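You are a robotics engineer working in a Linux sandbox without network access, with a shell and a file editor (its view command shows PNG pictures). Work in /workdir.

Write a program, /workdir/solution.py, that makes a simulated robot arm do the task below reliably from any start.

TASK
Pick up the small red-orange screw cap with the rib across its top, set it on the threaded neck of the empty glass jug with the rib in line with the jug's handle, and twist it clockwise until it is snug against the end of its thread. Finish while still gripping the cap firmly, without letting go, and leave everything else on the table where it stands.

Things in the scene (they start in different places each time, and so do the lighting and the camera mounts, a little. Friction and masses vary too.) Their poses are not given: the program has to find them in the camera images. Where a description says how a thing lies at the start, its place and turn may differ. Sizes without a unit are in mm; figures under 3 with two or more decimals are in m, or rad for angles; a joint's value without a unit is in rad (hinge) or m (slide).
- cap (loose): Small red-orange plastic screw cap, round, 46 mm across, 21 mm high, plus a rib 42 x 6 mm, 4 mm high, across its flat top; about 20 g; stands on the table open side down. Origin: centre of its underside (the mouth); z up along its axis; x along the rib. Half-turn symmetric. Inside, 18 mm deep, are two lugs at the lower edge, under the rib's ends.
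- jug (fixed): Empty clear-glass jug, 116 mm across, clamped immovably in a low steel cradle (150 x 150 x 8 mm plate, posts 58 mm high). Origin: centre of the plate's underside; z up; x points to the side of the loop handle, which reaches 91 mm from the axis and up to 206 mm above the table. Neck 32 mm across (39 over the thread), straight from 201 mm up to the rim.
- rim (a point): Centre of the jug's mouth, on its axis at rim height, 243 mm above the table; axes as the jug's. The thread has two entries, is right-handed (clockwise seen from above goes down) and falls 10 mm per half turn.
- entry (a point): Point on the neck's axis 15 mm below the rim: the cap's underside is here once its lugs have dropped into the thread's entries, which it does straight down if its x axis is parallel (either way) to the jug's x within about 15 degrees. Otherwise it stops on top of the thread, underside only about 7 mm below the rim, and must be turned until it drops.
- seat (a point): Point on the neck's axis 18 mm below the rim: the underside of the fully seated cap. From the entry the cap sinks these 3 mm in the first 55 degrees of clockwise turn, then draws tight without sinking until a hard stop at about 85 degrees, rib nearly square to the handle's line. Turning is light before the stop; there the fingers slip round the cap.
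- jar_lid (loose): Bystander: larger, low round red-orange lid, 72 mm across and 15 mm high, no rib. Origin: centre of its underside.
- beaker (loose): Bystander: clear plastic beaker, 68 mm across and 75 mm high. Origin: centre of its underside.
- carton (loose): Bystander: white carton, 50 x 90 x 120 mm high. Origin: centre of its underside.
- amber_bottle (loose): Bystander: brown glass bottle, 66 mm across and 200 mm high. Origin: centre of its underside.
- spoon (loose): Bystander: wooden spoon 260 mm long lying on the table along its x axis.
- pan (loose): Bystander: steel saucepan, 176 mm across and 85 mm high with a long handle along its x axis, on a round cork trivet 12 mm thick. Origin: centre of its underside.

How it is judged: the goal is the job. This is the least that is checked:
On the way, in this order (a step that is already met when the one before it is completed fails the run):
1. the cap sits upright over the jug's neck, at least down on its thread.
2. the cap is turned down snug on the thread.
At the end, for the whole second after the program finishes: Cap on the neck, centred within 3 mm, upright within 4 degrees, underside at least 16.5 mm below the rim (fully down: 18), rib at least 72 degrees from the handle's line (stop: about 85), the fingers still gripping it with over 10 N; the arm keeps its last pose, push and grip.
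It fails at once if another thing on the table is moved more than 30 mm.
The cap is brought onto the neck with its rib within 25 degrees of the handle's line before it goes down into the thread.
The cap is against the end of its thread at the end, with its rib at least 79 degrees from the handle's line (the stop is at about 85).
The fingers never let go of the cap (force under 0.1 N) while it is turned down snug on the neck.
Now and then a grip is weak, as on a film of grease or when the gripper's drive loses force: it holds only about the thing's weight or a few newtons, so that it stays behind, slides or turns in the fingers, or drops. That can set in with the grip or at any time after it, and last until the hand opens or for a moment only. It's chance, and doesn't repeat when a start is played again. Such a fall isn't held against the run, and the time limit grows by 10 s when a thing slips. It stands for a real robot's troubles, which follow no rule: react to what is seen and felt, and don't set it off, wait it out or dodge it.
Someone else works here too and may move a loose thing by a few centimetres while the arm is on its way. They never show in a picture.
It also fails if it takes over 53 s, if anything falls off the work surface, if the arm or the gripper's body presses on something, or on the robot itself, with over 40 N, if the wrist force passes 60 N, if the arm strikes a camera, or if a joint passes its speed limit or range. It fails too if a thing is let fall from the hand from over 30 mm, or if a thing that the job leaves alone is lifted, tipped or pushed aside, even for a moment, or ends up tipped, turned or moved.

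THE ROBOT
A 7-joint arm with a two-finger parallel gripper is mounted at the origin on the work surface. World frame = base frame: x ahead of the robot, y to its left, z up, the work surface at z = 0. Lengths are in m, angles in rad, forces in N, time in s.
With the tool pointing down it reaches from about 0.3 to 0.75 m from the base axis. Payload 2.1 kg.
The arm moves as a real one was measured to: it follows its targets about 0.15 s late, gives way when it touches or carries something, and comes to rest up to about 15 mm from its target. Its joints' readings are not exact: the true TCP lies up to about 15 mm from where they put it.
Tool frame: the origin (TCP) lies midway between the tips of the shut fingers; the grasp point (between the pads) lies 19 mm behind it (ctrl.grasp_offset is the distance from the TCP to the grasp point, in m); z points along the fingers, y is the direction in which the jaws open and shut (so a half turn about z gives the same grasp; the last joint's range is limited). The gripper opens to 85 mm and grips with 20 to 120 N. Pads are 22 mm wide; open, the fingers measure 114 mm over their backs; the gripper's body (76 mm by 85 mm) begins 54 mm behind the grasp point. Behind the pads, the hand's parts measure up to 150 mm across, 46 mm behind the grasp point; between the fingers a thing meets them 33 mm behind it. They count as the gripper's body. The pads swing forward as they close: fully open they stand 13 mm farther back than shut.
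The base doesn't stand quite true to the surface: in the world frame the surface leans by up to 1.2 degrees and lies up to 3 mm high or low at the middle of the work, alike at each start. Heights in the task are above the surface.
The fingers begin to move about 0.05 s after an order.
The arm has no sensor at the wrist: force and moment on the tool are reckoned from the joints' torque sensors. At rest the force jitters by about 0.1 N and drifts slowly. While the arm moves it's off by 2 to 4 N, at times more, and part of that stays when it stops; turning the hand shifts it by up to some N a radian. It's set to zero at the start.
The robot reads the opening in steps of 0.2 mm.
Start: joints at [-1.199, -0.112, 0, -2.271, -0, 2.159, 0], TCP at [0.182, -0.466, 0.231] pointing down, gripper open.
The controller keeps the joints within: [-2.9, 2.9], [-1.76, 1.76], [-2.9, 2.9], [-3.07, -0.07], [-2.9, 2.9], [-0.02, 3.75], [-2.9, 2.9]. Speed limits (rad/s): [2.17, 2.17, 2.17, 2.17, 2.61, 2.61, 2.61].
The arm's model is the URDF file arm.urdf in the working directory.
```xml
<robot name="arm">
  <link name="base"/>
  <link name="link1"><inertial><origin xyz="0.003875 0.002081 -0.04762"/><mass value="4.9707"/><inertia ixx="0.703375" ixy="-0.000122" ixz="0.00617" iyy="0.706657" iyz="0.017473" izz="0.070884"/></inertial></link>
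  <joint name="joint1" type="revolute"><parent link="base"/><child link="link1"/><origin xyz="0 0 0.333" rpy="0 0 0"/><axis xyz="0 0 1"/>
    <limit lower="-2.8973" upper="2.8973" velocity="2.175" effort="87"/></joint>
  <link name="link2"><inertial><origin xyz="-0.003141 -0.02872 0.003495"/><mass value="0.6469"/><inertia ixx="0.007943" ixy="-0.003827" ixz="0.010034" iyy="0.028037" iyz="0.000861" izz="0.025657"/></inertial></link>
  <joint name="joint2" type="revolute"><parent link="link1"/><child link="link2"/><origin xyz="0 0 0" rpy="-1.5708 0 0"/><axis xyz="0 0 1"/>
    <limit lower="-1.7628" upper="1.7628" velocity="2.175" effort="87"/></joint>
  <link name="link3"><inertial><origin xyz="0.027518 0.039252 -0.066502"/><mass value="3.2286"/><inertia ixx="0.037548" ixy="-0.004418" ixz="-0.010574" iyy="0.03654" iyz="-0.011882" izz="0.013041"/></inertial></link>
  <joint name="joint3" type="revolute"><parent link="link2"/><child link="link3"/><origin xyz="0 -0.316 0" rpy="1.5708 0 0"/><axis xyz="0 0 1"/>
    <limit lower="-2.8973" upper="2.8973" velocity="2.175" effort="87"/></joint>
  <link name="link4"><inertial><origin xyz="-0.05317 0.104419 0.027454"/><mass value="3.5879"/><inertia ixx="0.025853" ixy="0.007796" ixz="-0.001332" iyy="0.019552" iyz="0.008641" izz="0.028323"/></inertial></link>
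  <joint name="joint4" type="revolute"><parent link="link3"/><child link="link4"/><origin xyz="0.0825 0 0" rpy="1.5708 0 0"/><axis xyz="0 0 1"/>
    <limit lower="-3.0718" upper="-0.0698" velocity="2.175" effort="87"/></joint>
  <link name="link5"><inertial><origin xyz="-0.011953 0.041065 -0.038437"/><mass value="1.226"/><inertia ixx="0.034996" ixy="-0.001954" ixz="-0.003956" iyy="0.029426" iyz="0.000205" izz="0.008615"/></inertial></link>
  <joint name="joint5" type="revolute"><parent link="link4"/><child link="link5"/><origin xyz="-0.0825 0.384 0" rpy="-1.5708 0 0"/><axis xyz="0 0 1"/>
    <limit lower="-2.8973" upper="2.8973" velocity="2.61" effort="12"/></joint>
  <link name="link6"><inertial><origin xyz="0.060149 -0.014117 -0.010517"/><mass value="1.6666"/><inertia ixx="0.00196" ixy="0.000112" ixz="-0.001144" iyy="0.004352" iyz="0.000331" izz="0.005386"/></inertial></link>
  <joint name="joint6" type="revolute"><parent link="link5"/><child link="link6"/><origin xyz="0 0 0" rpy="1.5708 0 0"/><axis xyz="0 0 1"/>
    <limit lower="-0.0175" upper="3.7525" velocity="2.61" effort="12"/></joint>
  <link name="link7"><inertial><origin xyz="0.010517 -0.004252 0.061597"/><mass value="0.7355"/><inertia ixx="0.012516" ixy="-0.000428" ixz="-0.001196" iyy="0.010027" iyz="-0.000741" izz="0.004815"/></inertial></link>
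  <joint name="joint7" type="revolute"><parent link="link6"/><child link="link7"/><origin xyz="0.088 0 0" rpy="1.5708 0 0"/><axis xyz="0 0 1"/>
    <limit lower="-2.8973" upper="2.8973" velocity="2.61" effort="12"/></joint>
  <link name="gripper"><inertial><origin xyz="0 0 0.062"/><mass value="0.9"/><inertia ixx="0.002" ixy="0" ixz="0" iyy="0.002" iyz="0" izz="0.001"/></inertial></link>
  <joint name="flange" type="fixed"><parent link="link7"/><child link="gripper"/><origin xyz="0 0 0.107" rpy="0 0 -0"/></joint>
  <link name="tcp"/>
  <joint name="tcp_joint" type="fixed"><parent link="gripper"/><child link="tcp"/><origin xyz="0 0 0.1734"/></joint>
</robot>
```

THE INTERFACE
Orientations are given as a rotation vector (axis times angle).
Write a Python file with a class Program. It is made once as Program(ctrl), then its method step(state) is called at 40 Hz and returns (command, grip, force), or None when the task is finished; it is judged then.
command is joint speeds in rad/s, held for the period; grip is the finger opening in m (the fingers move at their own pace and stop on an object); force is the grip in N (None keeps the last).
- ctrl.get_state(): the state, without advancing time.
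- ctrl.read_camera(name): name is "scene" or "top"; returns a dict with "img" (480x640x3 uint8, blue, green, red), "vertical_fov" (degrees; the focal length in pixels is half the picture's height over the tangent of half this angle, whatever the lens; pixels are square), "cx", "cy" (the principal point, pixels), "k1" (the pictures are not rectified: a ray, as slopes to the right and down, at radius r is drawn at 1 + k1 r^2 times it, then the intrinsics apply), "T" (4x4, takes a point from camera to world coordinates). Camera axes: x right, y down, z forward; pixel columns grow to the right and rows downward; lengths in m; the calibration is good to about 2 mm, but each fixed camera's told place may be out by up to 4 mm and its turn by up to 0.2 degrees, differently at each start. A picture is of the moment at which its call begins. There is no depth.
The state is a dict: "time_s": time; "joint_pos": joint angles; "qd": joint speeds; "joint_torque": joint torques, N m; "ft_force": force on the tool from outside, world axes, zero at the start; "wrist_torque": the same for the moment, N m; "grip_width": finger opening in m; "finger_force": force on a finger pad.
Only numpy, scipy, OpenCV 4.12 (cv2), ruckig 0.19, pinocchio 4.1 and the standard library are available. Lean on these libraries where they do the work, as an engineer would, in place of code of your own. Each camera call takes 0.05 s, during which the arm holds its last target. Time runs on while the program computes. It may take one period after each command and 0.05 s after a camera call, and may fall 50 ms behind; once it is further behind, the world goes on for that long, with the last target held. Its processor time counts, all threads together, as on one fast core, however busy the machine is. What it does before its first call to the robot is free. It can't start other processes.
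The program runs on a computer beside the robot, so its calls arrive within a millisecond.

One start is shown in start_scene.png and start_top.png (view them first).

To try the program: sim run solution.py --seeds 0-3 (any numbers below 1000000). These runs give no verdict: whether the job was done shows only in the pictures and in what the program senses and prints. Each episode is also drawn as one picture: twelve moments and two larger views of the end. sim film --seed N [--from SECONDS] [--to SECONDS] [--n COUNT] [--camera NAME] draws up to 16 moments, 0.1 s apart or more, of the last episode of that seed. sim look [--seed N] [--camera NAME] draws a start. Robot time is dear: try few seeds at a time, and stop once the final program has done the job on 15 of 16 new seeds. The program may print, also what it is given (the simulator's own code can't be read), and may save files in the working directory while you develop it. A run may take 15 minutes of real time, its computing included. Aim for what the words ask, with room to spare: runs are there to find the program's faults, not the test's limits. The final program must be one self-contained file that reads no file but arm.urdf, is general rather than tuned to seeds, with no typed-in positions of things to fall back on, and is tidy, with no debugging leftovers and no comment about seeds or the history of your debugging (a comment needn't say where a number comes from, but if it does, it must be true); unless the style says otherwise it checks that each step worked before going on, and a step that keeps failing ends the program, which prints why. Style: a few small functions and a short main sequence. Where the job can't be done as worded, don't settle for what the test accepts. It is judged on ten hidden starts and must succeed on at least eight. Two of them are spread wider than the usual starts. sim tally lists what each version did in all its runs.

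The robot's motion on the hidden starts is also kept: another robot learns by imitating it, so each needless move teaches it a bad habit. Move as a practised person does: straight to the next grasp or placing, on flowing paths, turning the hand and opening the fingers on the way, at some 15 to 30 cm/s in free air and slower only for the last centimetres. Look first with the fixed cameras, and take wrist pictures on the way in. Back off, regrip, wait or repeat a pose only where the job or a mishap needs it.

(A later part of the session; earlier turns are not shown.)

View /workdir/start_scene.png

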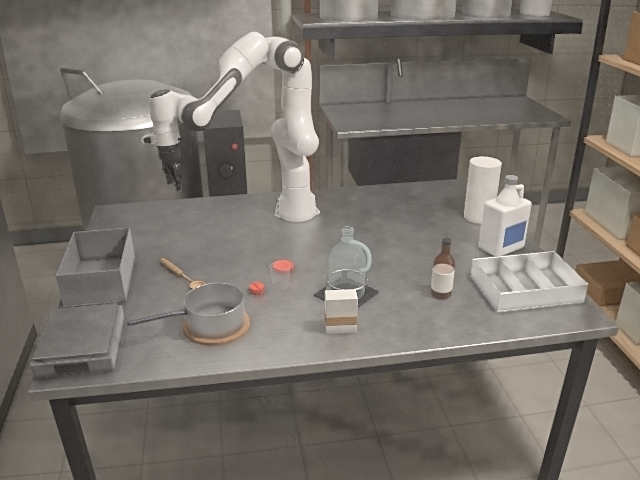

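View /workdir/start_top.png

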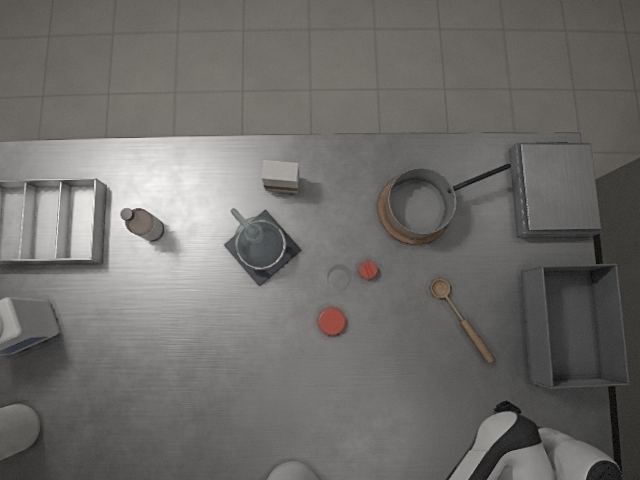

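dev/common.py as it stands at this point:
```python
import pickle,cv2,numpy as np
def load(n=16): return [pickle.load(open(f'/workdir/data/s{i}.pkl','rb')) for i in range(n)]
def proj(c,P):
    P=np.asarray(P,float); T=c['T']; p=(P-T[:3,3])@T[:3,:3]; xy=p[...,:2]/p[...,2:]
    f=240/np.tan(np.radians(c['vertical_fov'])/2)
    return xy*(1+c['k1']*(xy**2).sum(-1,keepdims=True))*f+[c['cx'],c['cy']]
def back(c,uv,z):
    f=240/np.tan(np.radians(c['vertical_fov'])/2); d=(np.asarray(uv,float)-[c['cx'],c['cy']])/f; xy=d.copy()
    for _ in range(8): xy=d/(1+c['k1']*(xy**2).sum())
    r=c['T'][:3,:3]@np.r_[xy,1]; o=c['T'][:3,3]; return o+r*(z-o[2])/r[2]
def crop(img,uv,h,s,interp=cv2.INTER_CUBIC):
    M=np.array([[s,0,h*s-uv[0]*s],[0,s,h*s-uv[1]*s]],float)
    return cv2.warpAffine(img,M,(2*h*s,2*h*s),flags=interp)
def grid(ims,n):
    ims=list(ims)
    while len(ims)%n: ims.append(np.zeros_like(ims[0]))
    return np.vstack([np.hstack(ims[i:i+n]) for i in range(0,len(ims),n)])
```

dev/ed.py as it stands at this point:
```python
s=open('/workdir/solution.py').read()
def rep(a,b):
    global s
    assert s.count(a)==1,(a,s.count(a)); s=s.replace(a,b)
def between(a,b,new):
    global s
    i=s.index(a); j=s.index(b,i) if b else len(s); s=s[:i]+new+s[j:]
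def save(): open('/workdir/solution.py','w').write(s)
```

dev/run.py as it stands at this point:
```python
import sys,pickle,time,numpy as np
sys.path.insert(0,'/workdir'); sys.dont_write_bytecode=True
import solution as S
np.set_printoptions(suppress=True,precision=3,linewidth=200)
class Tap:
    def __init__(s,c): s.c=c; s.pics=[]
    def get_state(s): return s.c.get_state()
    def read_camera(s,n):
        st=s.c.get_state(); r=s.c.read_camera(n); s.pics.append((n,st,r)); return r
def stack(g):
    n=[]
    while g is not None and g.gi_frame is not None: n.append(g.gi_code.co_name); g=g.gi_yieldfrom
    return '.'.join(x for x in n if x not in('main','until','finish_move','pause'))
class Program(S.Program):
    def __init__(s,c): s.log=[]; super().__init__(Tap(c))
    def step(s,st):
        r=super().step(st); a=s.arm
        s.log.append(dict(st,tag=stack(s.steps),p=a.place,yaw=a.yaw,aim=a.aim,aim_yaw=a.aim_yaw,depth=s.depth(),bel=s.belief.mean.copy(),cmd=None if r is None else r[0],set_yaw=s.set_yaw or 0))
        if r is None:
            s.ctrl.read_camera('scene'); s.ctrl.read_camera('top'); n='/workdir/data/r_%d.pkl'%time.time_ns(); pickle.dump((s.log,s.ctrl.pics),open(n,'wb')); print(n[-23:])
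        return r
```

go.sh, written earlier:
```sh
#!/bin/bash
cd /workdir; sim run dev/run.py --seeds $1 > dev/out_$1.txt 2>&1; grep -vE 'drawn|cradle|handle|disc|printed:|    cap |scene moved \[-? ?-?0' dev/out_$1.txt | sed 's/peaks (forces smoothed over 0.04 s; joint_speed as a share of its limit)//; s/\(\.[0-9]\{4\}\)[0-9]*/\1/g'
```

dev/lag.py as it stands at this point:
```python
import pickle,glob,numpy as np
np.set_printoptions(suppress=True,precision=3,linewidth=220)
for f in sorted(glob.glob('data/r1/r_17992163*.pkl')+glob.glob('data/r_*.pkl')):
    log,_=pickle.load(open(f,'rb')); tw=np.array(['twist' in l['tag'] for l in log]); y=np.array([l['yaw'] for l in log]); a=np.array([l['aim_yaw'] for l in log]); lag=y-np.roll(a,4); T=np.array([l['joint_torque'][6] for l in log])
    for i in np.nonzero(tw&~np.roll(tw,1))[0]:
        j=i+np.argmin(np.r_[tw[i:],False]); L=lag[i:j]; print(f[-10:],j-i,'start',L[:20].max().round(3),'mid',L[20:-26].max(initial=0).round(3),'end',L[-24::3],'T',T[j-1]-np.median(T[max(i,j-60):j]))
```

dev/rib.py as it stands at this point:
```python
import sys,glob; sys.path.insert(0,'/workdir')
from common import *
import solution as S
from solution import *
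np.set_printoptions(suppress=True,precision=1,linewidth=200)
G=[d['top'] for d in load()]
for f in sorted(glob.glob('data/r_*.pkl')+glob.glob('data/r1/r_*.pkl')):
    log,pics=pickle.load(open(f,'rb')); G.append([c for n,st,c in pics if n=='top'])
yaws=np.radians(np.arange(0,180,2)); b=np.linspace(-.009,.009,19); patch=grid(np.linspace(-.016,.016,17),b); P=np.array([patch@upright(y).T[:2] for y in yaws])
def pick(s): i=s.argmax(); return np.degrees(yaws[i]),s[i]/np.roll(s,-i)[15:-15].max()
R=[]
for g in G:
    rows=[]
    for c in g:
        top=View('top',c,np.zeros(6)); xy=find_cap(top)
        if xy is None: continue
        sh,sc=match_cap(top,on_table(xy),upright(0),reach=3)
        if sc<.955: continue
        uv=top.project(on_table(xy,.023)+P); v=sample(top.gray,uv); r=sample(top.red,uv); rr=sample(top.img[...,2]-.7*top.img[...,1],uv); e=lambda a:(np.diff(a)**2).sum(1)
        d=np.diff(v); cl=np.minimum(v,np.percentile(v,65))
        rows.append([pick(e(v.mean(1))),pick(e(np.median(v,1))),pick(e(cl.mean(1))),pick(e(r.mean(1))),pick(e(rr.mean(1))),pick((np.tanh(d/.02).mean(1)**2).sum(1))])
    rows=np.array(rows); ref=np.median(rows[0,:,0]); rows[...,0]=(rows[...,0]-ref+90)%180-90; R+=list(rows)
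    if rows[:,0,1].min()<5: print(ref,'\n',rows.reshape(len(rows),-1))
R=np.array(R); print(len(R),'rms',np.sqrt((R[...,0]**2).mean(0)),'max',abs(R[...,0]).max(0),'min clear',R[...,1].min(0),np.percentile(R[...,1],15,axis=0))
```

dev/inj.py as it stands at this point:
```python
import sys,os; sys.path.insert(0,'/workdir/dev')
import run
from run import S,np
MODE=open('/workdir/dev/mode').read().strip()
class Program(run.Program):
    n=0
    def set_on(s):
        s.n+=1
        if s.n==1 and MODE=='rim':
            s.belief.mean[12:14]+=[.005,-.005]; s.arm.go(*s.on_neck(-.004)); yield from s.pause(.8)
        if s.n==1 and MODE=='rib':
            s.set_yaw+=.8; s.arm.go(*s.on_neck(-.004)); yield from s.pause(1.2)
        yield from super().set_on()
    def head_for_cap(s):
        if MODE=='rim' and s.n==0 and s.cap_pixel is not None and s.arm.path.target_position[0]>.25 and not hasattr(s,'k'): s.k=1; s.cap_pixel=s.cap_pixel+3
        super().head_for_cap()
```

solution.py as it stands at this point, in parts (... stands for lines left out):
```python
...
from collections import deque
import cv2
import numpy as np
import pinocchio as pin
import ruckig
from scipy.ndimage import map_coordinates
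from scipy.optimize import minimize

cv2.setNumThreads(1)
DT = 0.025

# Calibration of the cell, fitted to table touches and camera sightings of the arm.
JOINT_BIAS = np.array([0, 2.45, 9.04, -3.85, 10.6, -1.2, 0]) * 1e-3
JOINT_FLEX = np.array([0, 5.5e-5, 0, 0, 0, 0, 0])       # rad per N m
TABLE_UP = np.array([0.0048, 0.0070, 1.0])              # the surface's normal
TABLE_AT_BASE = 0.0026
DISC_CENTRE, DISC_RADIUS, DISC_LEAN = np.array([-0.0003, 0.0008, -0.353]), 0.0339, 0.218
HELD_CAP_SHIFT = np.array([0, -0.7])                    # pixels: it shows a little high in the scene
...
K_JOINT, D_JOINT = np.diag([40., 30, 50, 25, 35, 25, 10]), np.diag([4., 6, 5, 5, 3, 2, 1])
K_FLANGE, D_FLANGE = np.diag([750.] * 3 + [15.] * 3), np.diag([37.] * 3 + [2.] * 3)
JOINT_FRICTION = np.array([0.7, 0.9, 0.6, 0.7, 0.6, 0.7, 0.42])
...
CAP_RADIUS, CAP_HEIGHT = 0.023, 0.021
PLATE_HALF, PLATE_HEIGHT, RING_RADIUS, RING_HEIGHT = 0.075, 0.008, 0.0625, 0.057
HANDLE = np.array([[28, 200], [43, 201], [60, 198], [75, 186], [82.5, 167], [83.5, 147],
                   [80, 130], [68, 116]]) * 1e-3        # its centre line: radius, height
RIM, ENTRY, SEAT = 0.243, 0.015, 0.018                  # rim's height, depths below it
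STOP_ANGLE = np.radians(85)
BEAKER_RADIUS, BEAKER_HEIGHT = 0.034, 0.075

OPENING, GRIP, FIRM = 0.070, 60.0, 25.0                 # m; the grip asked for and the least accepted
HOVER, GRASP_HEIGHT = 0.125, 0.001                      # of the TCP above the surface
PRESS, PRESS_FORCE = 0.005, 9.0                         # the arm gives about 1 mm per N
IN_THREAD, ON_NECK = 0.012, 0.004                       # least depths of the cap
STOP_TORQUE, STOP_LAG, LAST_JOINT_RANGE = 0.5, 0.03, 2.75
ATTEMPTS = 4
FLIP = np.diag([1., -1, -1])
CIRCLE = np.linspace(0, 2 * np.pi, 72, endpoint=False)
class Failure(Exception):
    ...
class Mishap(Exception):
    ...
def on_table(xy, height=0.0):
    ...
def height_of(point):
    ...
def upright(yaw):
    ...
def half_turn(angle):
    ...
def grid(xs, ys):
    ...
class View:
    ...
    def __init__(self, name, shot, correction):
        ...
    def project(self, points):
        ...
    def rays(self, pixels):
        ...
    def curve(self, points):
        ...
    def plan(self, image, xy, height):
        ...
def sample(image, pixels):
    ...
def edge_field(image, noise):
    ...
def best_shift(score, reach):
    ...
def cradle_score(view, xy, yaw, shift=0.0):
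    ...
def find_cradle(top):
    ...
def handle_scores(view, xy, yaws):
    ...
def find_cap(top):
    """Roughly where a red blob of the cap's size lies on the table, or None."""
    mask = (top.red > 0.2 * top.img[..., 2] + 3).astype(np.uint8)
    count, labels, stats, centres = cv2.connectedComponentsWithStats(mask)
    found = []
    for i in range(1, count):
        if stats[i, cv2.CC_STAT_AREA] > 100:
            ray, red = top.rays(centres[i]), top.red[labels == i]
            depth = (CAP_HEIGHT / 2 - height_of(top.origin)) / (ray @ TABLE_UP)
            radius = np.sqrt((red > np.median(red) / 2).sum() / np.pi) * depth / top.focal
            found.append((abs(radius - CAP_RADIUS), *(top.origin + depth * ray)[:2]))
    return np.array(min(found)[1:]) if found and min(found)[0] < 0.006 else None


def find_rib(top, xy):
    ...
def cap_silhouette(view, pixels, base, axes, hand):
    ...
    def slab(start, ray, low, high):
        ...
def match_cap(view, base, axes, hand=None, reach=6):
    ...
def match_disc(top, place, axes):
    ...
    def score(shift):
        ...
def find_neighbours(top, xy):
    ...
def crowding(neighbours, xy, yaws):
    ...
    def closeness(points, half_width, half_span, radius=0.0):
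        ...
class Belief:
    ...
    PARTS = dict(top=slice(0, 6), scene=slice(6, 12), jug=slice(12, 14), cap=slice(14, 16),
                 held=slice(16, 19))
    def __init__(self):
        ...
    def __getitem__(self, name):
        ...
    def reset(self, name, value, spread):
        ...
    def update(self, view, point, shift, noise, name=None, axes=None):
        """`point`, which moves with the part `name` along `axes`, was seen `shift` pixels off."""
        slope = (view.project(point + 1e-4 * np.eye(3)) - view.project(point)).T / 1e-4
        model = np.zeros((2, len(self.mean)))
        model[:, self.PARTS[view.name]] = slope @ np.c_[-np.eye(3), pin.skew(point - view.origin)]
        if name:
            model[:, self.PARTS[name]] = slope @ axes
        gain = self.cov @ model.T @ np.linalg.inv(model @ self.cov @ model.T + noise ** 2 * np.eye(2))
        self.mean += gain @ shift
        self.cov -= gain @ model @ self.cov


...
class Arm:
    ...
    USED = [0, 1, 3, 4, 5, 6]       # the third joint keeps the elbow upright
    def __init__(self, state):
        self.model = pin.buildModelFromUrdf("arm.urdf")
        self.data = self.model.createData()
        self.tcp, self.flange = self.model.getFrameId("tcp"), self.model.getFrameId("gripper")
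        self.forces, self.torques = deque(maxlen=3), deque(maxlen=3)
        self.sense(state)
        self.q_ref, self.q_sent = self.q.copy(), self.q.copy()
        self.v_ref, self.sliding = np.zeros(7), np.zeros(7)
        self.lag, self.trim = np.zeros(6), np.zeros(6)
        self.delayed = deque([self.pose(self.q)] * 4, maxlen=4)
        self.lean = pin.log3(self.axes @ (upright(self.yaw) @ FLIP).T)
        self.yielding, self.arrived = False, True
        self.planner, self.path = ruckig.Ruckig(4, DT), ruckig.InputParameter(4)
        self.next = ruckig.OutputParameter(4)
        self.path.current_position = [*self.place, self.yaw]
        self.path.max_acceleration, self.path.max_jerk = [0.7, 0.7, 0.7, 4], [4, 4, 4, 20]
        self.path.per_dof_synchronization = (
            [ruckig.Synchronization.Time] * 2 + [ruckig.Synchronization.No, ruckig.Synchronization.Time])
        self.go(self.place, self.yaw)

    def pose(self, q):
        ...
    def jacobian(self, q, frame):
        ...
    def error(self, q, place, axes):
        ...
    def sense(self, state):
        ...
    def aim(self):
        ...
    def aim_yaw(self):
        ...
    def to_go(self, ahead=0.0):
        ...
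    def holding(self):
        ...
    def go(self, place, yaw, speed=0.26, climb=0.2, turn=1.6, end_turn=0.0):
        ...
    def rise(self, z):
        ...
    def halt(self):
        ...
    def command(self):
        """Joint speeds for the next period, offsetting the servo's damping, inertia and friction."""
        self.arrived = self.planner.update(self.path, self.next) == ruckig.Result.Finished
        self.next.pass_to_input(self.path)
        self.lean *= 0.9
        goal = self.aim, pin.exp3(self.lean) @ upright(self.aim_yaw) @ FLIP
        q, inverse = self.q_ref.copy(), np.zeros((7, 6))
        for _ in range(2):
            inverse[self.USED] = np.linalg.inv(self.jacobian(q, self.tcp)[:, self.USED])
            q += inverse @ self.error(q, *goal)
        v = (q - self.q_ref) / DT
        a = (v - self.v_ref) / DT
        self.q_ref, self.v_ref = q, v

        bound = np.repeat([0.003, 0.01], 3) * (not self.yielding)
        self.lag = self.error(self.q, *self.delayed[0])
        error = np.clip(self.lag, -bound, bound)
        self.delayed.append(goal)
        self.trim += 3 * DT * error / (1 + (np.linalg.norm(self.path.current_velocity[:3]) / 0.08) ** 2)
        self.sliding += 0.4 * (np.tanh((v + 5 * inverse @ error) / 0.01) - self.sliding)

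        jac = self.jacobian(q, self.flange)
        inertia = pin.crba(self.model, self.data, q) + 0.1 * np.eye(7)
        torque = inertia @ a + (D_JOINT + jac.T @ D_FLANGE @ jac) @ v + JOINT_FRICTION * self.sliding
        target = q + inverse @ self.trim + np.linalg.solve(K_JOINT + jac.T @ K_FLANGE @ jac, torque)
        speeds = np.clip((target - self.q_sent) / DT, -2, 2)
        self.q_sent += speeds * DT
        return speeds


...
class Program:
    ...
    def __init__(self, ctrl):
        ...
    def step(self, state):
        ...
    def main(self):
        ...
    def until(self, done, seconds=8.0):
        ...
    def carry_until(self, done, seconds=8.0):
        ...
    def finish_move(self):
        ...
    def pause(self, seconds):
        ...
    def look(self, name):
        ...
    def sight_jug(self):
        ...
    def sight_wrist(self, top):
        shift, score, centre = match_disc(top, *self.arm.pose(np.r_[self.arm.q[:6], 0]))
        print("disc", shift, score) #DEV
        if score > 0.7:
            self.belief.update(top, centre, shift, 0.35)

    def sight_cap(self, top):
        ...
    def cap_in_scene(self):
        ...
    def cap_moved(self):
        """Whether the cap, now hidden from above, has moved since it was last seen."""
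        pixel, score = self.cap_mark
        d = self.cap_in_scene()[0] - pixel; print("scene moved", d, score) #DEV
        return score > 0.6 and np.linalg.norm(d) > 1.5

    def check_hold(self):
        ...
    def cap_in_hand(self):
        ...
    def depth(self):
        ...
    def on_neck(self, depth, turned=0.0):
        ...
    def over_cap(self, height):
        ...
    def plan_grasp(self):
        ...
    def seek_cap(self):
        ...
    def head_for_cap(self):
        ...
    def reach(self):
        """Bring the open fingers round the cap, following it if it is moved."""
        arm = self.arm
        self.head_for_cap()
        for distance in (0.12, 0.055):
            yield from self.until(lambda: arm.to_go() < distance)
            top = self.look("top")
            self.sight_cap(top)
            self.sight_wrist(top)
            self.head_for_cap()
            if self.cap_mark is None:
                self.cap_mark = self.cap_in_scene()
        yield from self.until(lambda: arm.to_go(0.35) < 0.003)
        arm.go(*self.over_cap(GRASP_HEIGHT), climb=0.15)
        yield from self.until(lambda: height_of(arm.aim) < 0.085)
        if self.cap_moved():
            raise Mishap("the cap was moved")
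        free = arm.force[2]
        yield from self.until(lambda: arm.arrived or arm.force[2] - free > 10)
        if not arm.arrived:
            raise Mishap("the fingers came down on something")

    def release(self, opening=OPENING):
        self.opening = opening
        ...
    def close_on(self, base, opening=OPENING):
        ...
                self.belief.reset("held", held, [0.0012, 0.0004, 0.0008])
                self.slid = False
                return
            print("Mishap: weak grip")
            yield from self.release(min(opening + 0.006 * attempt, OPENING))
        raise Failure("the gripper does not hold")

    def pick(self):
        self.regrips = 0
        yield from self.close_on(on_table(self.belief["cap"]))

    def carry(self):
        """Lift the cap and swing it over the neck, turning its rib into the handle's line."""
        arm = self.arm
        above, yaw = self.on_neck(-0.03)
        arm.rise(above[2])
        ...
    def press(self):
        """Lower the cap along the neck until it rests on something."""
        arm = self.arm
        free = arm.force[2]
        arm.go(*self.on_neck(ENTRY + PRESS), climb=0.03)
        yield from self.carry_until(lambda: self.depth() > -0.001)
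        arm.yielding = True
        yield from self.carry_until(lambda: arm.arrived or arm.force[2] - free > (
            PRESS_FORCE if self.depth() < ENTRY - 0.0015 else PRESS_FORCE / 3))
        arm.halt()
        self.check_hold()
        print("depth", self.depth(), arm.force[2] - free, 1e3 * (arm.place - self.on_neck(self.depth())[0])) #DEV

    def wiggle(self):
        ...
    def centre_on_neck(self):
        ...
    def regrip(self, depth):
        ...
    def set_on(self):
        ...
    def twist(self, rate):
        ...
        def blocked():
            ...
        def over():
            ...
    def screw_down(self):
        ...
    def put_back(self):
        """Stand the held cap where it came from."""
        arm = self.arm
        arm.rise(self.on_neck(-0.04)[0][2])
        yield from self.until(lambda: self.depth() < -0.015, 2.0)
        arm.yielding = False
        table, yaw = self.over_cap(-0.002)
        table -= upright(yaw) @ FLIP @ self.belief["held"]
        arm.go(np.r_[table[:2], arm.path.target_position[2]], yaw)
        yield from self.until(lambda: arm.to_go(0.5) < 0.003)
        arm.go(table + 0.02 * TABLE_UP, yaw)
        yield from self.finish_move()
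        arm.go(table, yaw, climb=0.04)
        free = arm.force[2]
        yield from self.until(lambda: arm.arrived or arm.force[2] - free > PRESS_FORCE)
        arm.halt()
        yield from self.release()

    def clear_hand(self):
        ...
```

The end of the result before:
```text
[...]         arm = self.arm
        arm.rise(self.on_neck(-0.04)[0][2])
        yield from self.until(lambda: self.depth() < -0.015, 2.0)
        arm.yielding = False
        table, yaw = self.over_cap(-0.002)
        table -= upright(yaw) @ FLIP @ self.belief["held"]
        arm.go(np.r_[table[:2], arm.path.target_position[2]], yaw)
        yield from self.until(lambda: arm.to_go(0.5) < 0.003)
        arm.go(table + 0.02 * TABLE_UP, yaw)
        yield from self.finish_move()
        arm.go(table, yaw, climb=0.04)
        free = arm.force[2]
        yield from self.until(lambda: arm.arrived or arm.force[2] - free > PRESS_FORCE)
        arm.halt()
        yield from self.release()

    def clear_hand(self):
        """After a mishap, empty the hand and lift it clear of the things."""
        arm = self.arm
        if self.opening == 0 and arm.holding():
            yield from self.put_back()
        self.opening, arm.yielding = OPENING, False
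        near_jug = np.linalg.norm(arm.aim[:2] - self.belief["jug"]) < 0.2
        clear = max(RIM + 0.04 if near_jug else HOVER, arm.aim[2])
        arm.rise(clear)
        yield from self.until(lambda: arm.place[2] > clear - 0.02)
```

```bash
cd /workdir; cat > dev/marg.py <<'E'
import sys,glob; sys.path.insert(0,'/workdir')
from common import *
from solution import *
G=[d['top'][0] for d in load()]+[pickle.load(open(f,'rb'))[1][0][2] for f in sorted(glob.glob('data/r_*.pkl')+glob.glob('data/r1/r_*.pkl'))]
R=[];oth=[];bg=[]
for c in G:
    top=View('top',c,np.zeros(6)); xy=find_cap(top); uv=top.project(on_table(xy,.02)).astype(int); ratio=(top.red-3)/(top.img[...,2]+1)
    R.append((np.median(ratio[uv[1]-5:uv[1]+6,uv[0]-5:uv[0]+6]),match_cap(top,on_table(xy),upright(0),reach=3)[1],find_rib(top,xy)[1])); bg.append(np.percentile(ratio[150:400,150:450],90))
    for th in(.14,):
        n,l,st,ce=cv2.connectedComponentsWithStats((ratio>th).astype(np.uint8)); oth.append([(int(st[i,4]),ce[i].round().tolist()) for i in range(1,n) if st[i,4]>100 and np.linalg.norm(ce[i]-uv)>8 and st[i,4]<520])
print(len(G),np.sort(np.array(R),0)[:4].round(2),max(bg),[o for o in oth if o])
E
python3 dev/marg.py; cat dev/out_*.txt | awk '/disc/{print $NF}' | sort | head -8 | tr '\n' ' '; echo; cat dev/out_*.txt | awk '/cradle/{print $NF}' | sort | head -3; grep -h "handle \[" dev/out_*.txt | tr -d '[]' | awk '{m=$2;for(i=3;i<=5;i++)if($i>m)m=$i;print m}' | sort | head -3; grep -h "scene moved" dev/out_27*.txt
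cat > dev/e3.py <<'E'
from ed import *
rep("[0, -0.7]","[0, -0.6]")
rep("if score > 0.7:","if score > 0.55:")
rep('''        arm.rise(self.on_neck(-0.04)[0][2])
        yield from self.until(lambda: self.depth() < -0.015, 2.0)
        arm.yielding = False
''','''        free = arm.force[2]
        arm.go(np.r_[arm.aim[:2], self.on_neck(-0.03)[0][2]], arm.aim_yaw, climb=0.05)
        yield from self.until(lambda: self.depth() < -0.01 or free - arm.force[2] > 25, 2.0)
        if self.depth() > -0.01:
            raise Failure("the cap is caught on the neck")
        arm.yielding = False
''')
save()
E
python3 dev/e3.py; cat > dev/inj.py <<'E'
import sys,os; sys.path.insert(0,'/workdir/dev')
import run
from run import S,np
class Program(run.Program):
    n=0
    def set_on(s):
        s.n+=1
        if s.n==1:
            s.true=s.belief['jug']; s.belief.mean[12:14]+=[-.006,.006] if s.pick_yaw<-.5 else [.016,.0]; print('inject',s.belief['jug']-s.true); s.arm.go(*s.on_neck(-.004)); yield from s.pause(.8)
        yield from super().set_on()
    def seek_cap(s):
        if s.n==1: s.belief.mean[12:14]=s.true
        yield from super().seek_cap()
E
dev/go.sh 28,30 dev/inj.py
```

```text
49 [[0.29 0.96 4.38]
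 [0.33 0.97 4.76]
 [0.33 0.97 4.8 ]
 [0.34 0.97 4.85]] 0.01923077 []
0.6553261 0.69757104 0.7042052 0.71499944 0.7441619 0.7985889 0.80693555 0.8221573 
0.7587303
0.7827028
0.8343258
1.153
1.176
1.205
    scene moved [0.004 0.003] 0.9607648
    scene moved [-0.391  1.182] 0.24113932
    scene moved [-0.049 -0.077] 0.97030425
    scene moved [-0.083  0.173] 0.9730658
    scene moved [-0.028 -0.005] 0.9768683
    scene moved [ 0.135 -0.019] 0.98406225
    scene moved [-0.024 -0.072] 0.9834439
    scene moved [0.045 0.02 ] 0.9550651
    scene moved [-0.068  0.034] 0.9844448
    scene moved [0.018 0.069] 0.9415664
seed 28: ran (21.79 s, 0.14 s of it while the program computed)
  : {'wrist_N': 11.33, 'joint_speed': 0.38}
    yaws -0.5953 -0.0810 1.8375 1.6434
    no cap
    in hand [-0.289  0.321] 0.9837
    inject [-0.006  0.006]
    in hand [-0.106  0.007] 0.9847
    depth 0.0007 9.9790 [ 1.039  0.364 -0.022]
    in hand [ 0.009 -0.053] 0.9832
    depth 0.0073 9.9093 [-0.258 -0.183 -0.012]
    in hand [-0.102 -0.095] 0.9820
    depth 0.0152 8.9274 [-0.837 -0.287 -0.01 ]
    twist True 89.9871 0.0181 62.1091
    held lag -0.0394
    The cap is snug; the hand turned 91 degrees.
    1799216861444544392.pkl
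seed 30: ran (32.33 s, 0.21 s of it while the program computed)
  : {'wrist_N': 11.15, 'joint_speed': 0.38}
    yaws -0.2454 0.3557 0.1877 0.0001
    in hand [0.371 0.01 ] 0.9768
    inject [0.016 0.   ]
    in hand [0.224 0.111] 0.9762
    depth 0.0001 9.7346 [ 1.525  1.009 -0.03 ]
    Mishap: the cap does not drop into the thread
    no cap
    no cap
    yaws -0.2348 0.3664 0.2537 9.8509e-05
    in hand [ 0.149 -0.098] 0.9745
    in hand [0.18  0.136] 0.9770
    depth 0.0147 7.0533 [ 0.27  -0.606 -0.014]
    twist True 88.4939 0.0176 62.9975
    held lag -0.0395
    The cap is snug; the hand turned 89 degrees.
    1799216883815230904.pkl
2 run
```

```bash
cd /workdir; cp solution.py dev/solution_dbg.py; cat > dev/e4.py <<'E'
from ed import *
import ed
rep('''        d = self.cap_in_scene()[0] - pixel; print("scene moved", d, score) #DEV
        return score > 0.6 and np.linalg.norm(d) > 1.5
''','''        return score > 0.6 and np.linalg.norm(self.cap_in_scene()[0] - pixel) > 1.5
''')
ed.s=''.join(l for l in ed.s.splitlines(True) if '#DEV' not in l)
rep("top.red > 0.2 * top.img","top.red > 0.16 * top.img")
rep('''    def pick(self):
        self.regrips = 0
''','''    def pick(self):
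        """Close on the cap where it stands."""
        self.regrips = 0
''')
rep('''        self.path.per_dof_synchronization = (
            [ruckig.Synchronization.Time] * 2 + [ruckig.Synchronization.No, ruckig.Synchronization.Time])
''','''        together, alone = ruckig.Synchronization.Time, ruckig.Synchronization.No
        self.path.per_dof_synchronization = [together, together, alone, together]
''')
rep('''        self.yielding, self.arrived = False, True
''','''        self.yielding, self.arrived = False, True       # yielding: contact may push the hand aside
''')
rep('''        self.trim += 3 * DT * error / (1 + (np.linalg.norm(self.path.current_velocity[:3]) / 0.08) ** 2)
''','''        speed = np.linalg.norm(self.path.current_velocity[:3])
        self.trim += 3 * DT * error / (1 + (speed / 0.08) ** 2)
''')
rep('''        gain = self.cov @ model.T @ np.linalg.inv(model @ self.cov @ model.T + noise ** 2 * np.eye(2))
''','''        spread = model @ self.cov @ model.T + noise ** 2 * np.eye(2)
        gain = self.cov @ model.T @ np.linalg.inv(spread)
''')
between("OPENING, GRIP, FIRM","FLIP =",'''OPENING = 0.070
GRIP, FIRM = 60.0, 25.0                 # the grip asked for, and the least that is accepted
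HOVER, GRASP_HEIGHT = 0.125, 0.001      # of the TCP above the surface
PRESS, PRESS_FORCE = 0.005, 9.0         # the arm gives about 1 mm per N
IN_THREAD, ON_NECK = 0.012, 0.004       # least depths of the cap below the rim
STOP_TORQUE, STOP_LAG = 0.5, 0.03       # rise in torque and lag in yaw that mark a hard stop
LAST_JOINT_RANGE = 2.75
ATTEMPTS = 4
''')
rep("# Calibration of the cell, fitted to table touches and camera sightings of the arm.","# Calibration of the cell, fitted to table touches and to camera sightings of arm and cap.")
save()
E
python3 dev/e4.py; wc -l solution.py; grep -n "print\|DEV" solution.py; sim run solution.py --seeds 100-115 | sed 's/peaks (forces smoothed over 0.04 s; joint_speed as a share of its limit)//' | grep -v printed:
```

```text
851 solution.py
478:            print("Stopped:", failure)
494:                print("Mishap:", mishap)
687:            print("Mishap: weak grip")
767:                print("Mishap: the grip gave way on the neck")
812:                print(f"The cap is snug; the hand turned {np.degrees(turned):.0f} degrees.")
814:            print("Mishap: no firm stop at the thread's end")
seed 100: ran (13.52 s, 0.14 s of it while the program computed)
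  : {'wrist_N': 5.1, 'joint_speed': 0.38}
    The cap is snug; the hand turned 93 degrees.
seed 101: ran (12.37 s, 0.15 s of it while the program computed)
  : {'wrist_N': 10.53, 'joint_speed': 0.38}
    The cap is snug; the hand turned 92 degrees.
seed 102: ran (12.57 s, 0.15 s of it while the program computed)
  : {'wrist_N': 6.13, 'joint_speed': 0.38}; upsets: ['cap was moved 26 mm at 0.8 s']
    The cap is snug; the hand turned 92 degrees.
seed 103: ran (12.44 s, 0.12 s of it while the program computed)
  : {'wrist_N': 7.58, 'joint_speed': 0.38}; upsets: ['cap was moved 18 mm at 1.7 s']
    The cap is snug; the hand turned 90 degrees.
seed 104: ran (17.29 s, 0.17 s of it while the program computed)
  : {'wrist_N': 8.15, 'joint_speed': 0.55}
    Mishap: the cap slipped out of the fingers
    The cap is snug; the hand turned 91 degrees.
seed 105: ran (12.59 s, 0.17 s of it while the program computed)
  : {'wrist_N': 10.27, 'joint_speed': 0.38}; upsets: ['cap was moved 29 mm at 2.2 s']
    The cap is snug; the hand turned 91 degrees.
seed 106: ran (12.68 s, 0.11 s of it while the program computed)
  : {'wrist_N': 10.69, 'joint_speed': 0.38}
    The cap is snug; the hand turned 92 degrees.
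seed 107: ran (13.82 s, 0.17 s of it while the program computed)
  : {'wrist_N': 6.79, 'joint_speed': 0.49}
    Mishap: the grip gave way on the neck
    Mishap: the grip gave way on the neck
    The cap is snug; the hand turned 57 degrees.
seed 108: ran (12.4 s, 0.12 s of it while the program computed)
  : {'wrist_N': 9.27, 'joint_speed': 0.38}; upsets: ['cap was moved 27 mm at 1.3 s']
    The cap is snug; the hand turned 93 degrees.
seed 109: ran (12.92 s, 0.15 s of it while the program computed)
  : {'wrist_N': 7.56, 'joint_speed': 0.45}
    The cap is snug; the hand turned 101 degrees.
seed 110: ran (12.57 s, 0.12 s of it while the program computed)
  : {'wrist_N': 7.68, 'joint_speed': 0.39}
    The cap is snug; the hand turned 90 degrees.
seed 111: ran (12.14 s, 0.17 s of it while the program computed)
  : {'wrist_N': 5.96, 'joint_speed': 0.38}
    The cap is snug; the hand turned 89 degrees.
seed 112: ran (12.91 s, 0.13 s of it while the program computed)
  : {'wrist_N': 10.26, 'joint_speed': 0.38}
    The cap is snug; the hand turned 92 degrees.
seed 113: ran (14.85 s, 0.12 s of it while the program computed)
  : {'wrist_N': 13.7, 'joint_speed': 0.5}
    Mishap: no firm stop at the thread's end
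    The cap is snug; the hand turned 100 degrees.
seed 114: ran (11.87 s, 0.1 s of it while the program computed)
  : {'wrist_N': 7.48, 'joint_speed': 0.38}
    The cap is snug; the hand turned 92 degrees.
seed 115: ran (13.09 s, 0.14 s of it while the program computed)
  : {'wrist_N': 8.2, 'joint_speed': 0.38}
    The cap is snug; the hand turned 92 degrees.
seed 100 drawn, picture: /workdir/pics/film_75_100.png
seed 101 drawn, picture: /workdir/pics/film_75_101.png
seed 102 drawn, picture: /workdir/pics/film_75_102.png
seed 103 drawn, picture: /workdir/pics/film_75_103.png
seed 104 drawn, picture: /workdir/pics/film_75_104.png
seed 105 drawn, picture: /workdir/pics/film_75_105.png
seed 106 drawn, picture: /workdir/pics/film_75_106.png
seed 107 drawn, picture: /workdir/pics/film_75_107.png
seed 108 drawn, picture: /workdir/pics/film_75_108.png
seed 109 drawn, picture: /workdir/pics/film_75_109.png
seed 110 drawn, picture: /workdir/pics/film_75_110.png
seed 111 drawn, picture: /workdir/pics/film_75_111.png
seed 112 drawn, picture: /workdir/pics/film_75_112.png
seed 113 drawn, picture: /workdir/pics/film_75_113.png
seed 114 drawn, picture: /workdir/pics/film_75_114.png
seed 115 drawn, picture: /workdir/pics/film_75_115.png
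16 run
```

```bash
cd /workdir; sim tally | tail -8; cat > dev/end.py <<'E'
from common import *
A=[];T=[]
for s in range(100,116):
    im=cv2.imread(f'pics/film_75_{s}.png'); sc=im[675:,600:].astype(np.float32); red=sc[...,2]-sc[...,1]-1.5*np.maximum(sc[...,1]-sc[...,0],0); red[:150]=0; red[:,:315]=0; red[232:]=0; red[:,450:]=0
    y,x=np.unravel_index(cv2.blur(red,(9,9)).argmax(),red.shape); c=crop(im[675:,600:],(x,y+12),32,6); cv2.putText(c,str(s),(4,20),0,.7,(0,255,0)); A.append(c)
cv2.imwrite('dev/a.png',grid(A,4))
E
python3 dev/end.py; sim film --seed 107 --from 7.2 --to 11.5 --n 16; grep -c '^$' solution.py
```

View /workdir/dev/a.png

View /workdir/pics/film_75_104.png

```text
version 3, dev/exp1.py: 4 runs, on seeds 0-3; peak wrist force 13 N, highest fall 0 mm, largest shift of a thing to be left alone 0 mm
version 4, dev/exp2.py: 4 runs, on seeds 4-7; peak wrist force 10 N, highest fall 0 mm, largest shift of a thing to be left alone 0 mm
version 5, dev/run.py: 18 runs, on seeds 0-5,10-11,16-23; peak wrist force 14 N, highest fall 3 mm, largest shift of a thing to be left alone 0 mm
version 6, dev/exp3.py: 2 runs, on seeds 8-9; peak wrist force 14 N, highest fall 0 mm, largest shift of a thing to be left alone 0 mm
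version 7, dev/inj.py: 3 runs, on seeds 24-26; peak wrist force 12 N, highest fall 0 mm, largest shift of a thing to be left alone 0 mm
version 8, dev/ver.py: 10 runs, on seeds 27-36; peak wrist force 12 N, highest fall 0 mm, largest shift of a thing to be left alone 0 mm
version 9, dev/inj.py: 2 runs, on seeds 28,30; peak wrist force 11 N, highest fall 0 mm, largest shift of a thing to be left alone 0 mm
version 10, solution.py as it stands: 16 runs, on seeds 100-115; peak wrist force 14 N, highest fall 109 mm, largest shift of a thing to be left alone 0 mm
picture: /workdir/pics/part_0_107.png
128
```

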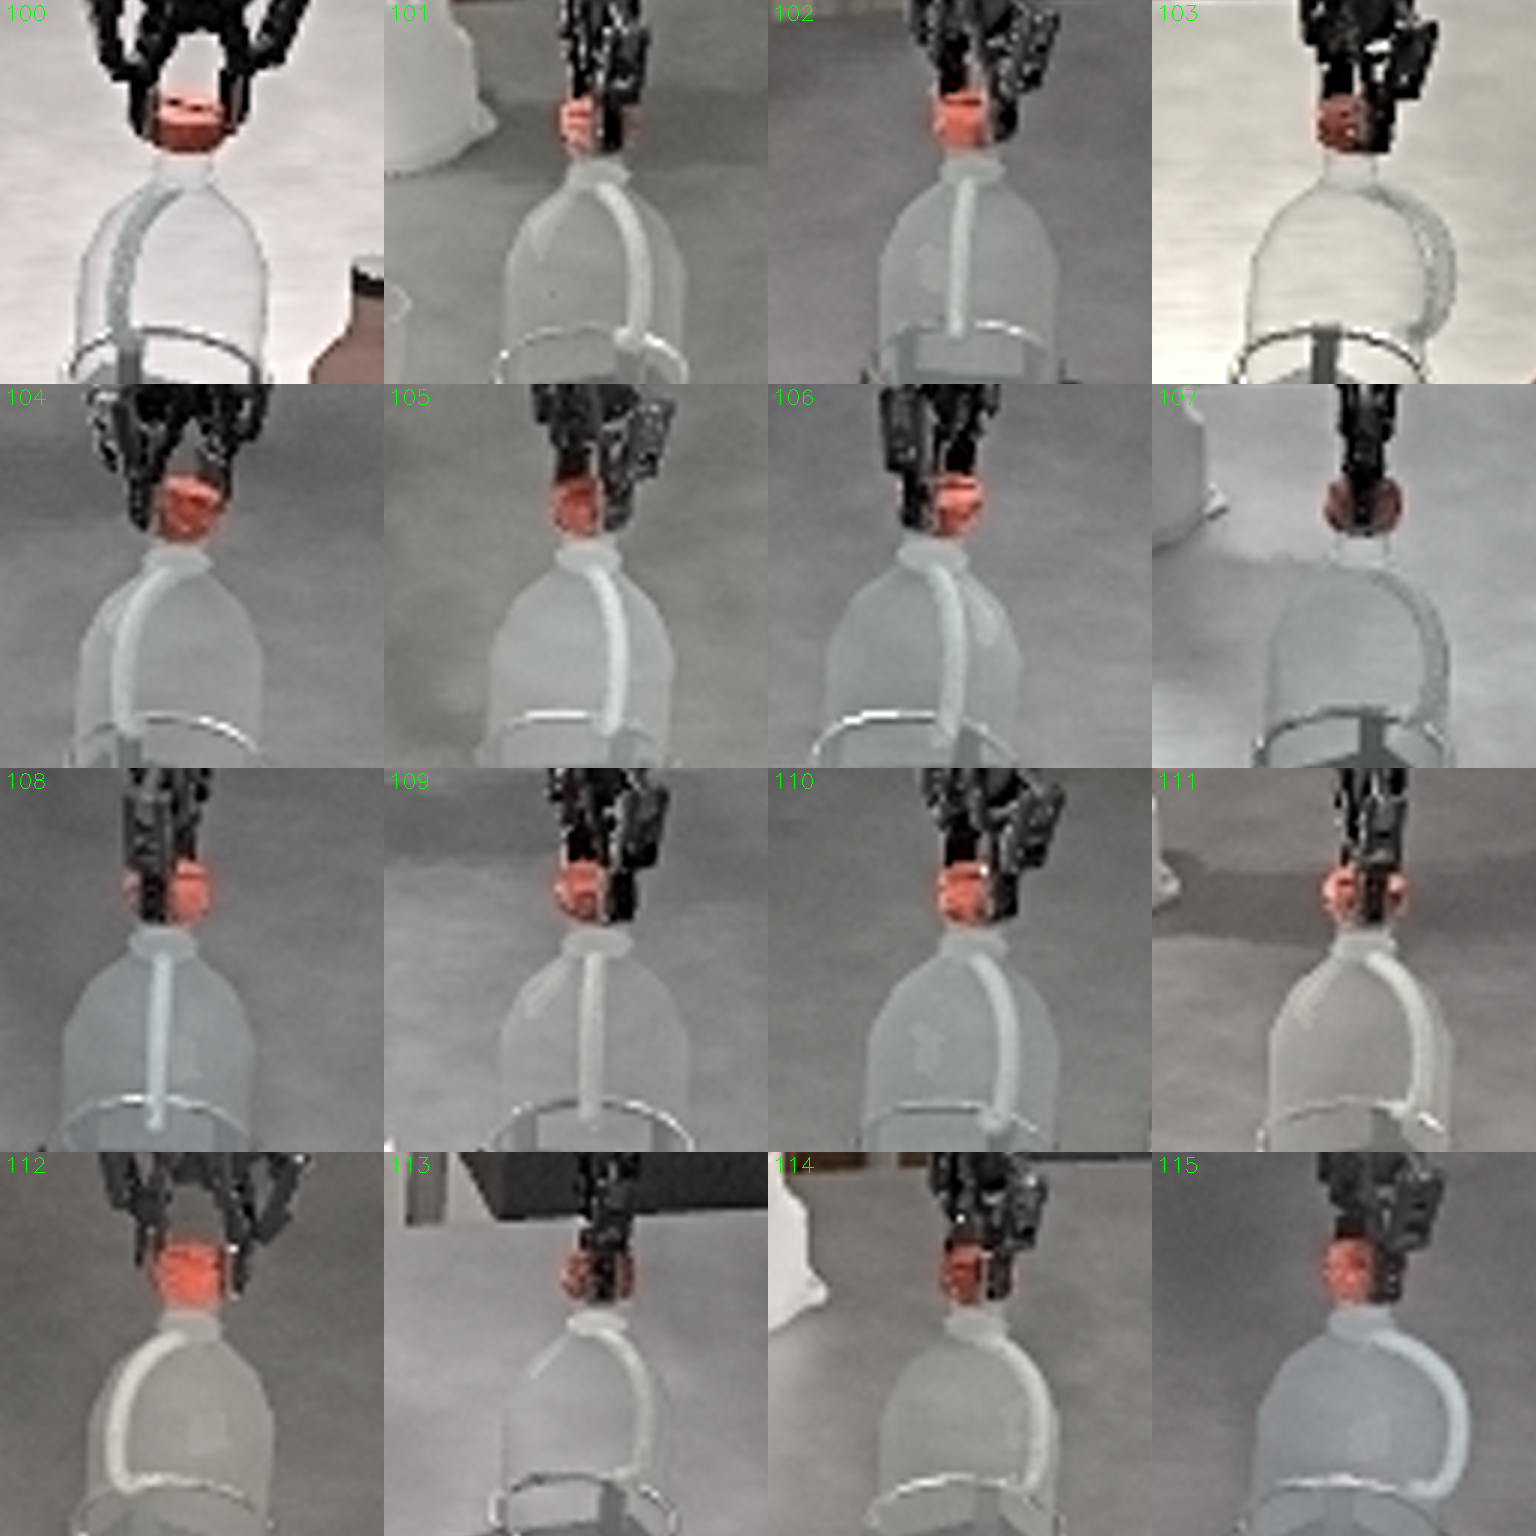

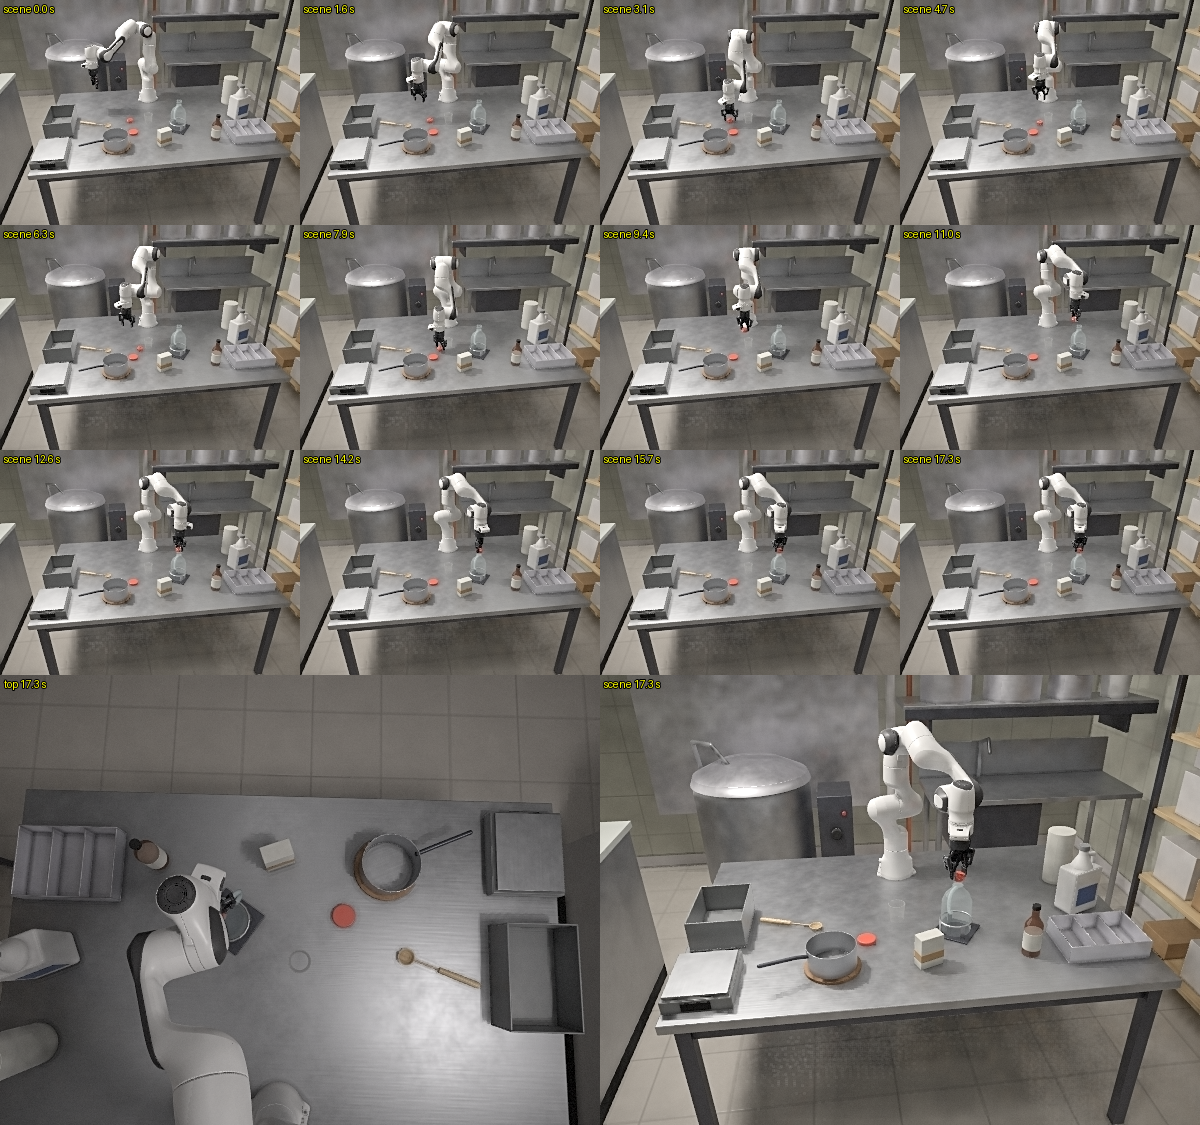

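```bash
cd /workdir && python -m py_compile solution.py && wc -l solution.py && sim tally | tail -30
```

```text
851 solution.py
version 1, dev/cap.py: 2 runs, on seeds 0-1; peak wrist force 0 N, highest fall 0 mm, largest shift of a thing to be left alone 0 mm
version 2, dev/cap.py: 14 runs, on seeds 2-15; peak wrist force 0 N, highest fall 0 mm, largest shift of a thing to be left alone 0 mm
version 3, dev/exp1.py: 4 runs, on seeds 0-3; peak wrist force 13 N, highest fall 0 mm, largest shift of a thing to be left alone 0 mm
version 4, dev/exp2.py: 4 runs, on seeds 4-7; peak wrist force 10 N, highest fall 0 mm, largest shift of a thing to be left alone 0 mm
version 5, dev/run.py: 18 runs, on seeds 0-5,10-11,16-23; peak wrist force 14 N, highest fall 3 mm, largest shift of a thing to be left alone 0 mm
version 6, dev/exp3.py: 2 runs, on seeds 8-9; peak wrist force 14 N, highest fall 0 mm, largest shift of a thing to be left alone 0 mm
version 7, dev/inj.py: 3 runs, on seeds 24-26; peak wrist force 12 N, highest fall 0 mm, largest shift of a thing to be left alone 0 mm
version 8, dev/ver.py: 10 runs, on seeds 27-36; peak wrist force 12 N, highest fall 0 mm, largest shift of a thing to be left alone 0 mm
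version 9, dev/inj.py: 2 runs, on seeds 28,30; peak wrist force 11 N, highest fall 0 mm, largest shift of a thing to be left alone 0 mm
version 10, solution.py as it stands: 16 runs, on seeds 100-115; peak wrist force 14 N, highest fall 109 mm, largest shift of a thing to be left alone 0 mm
```

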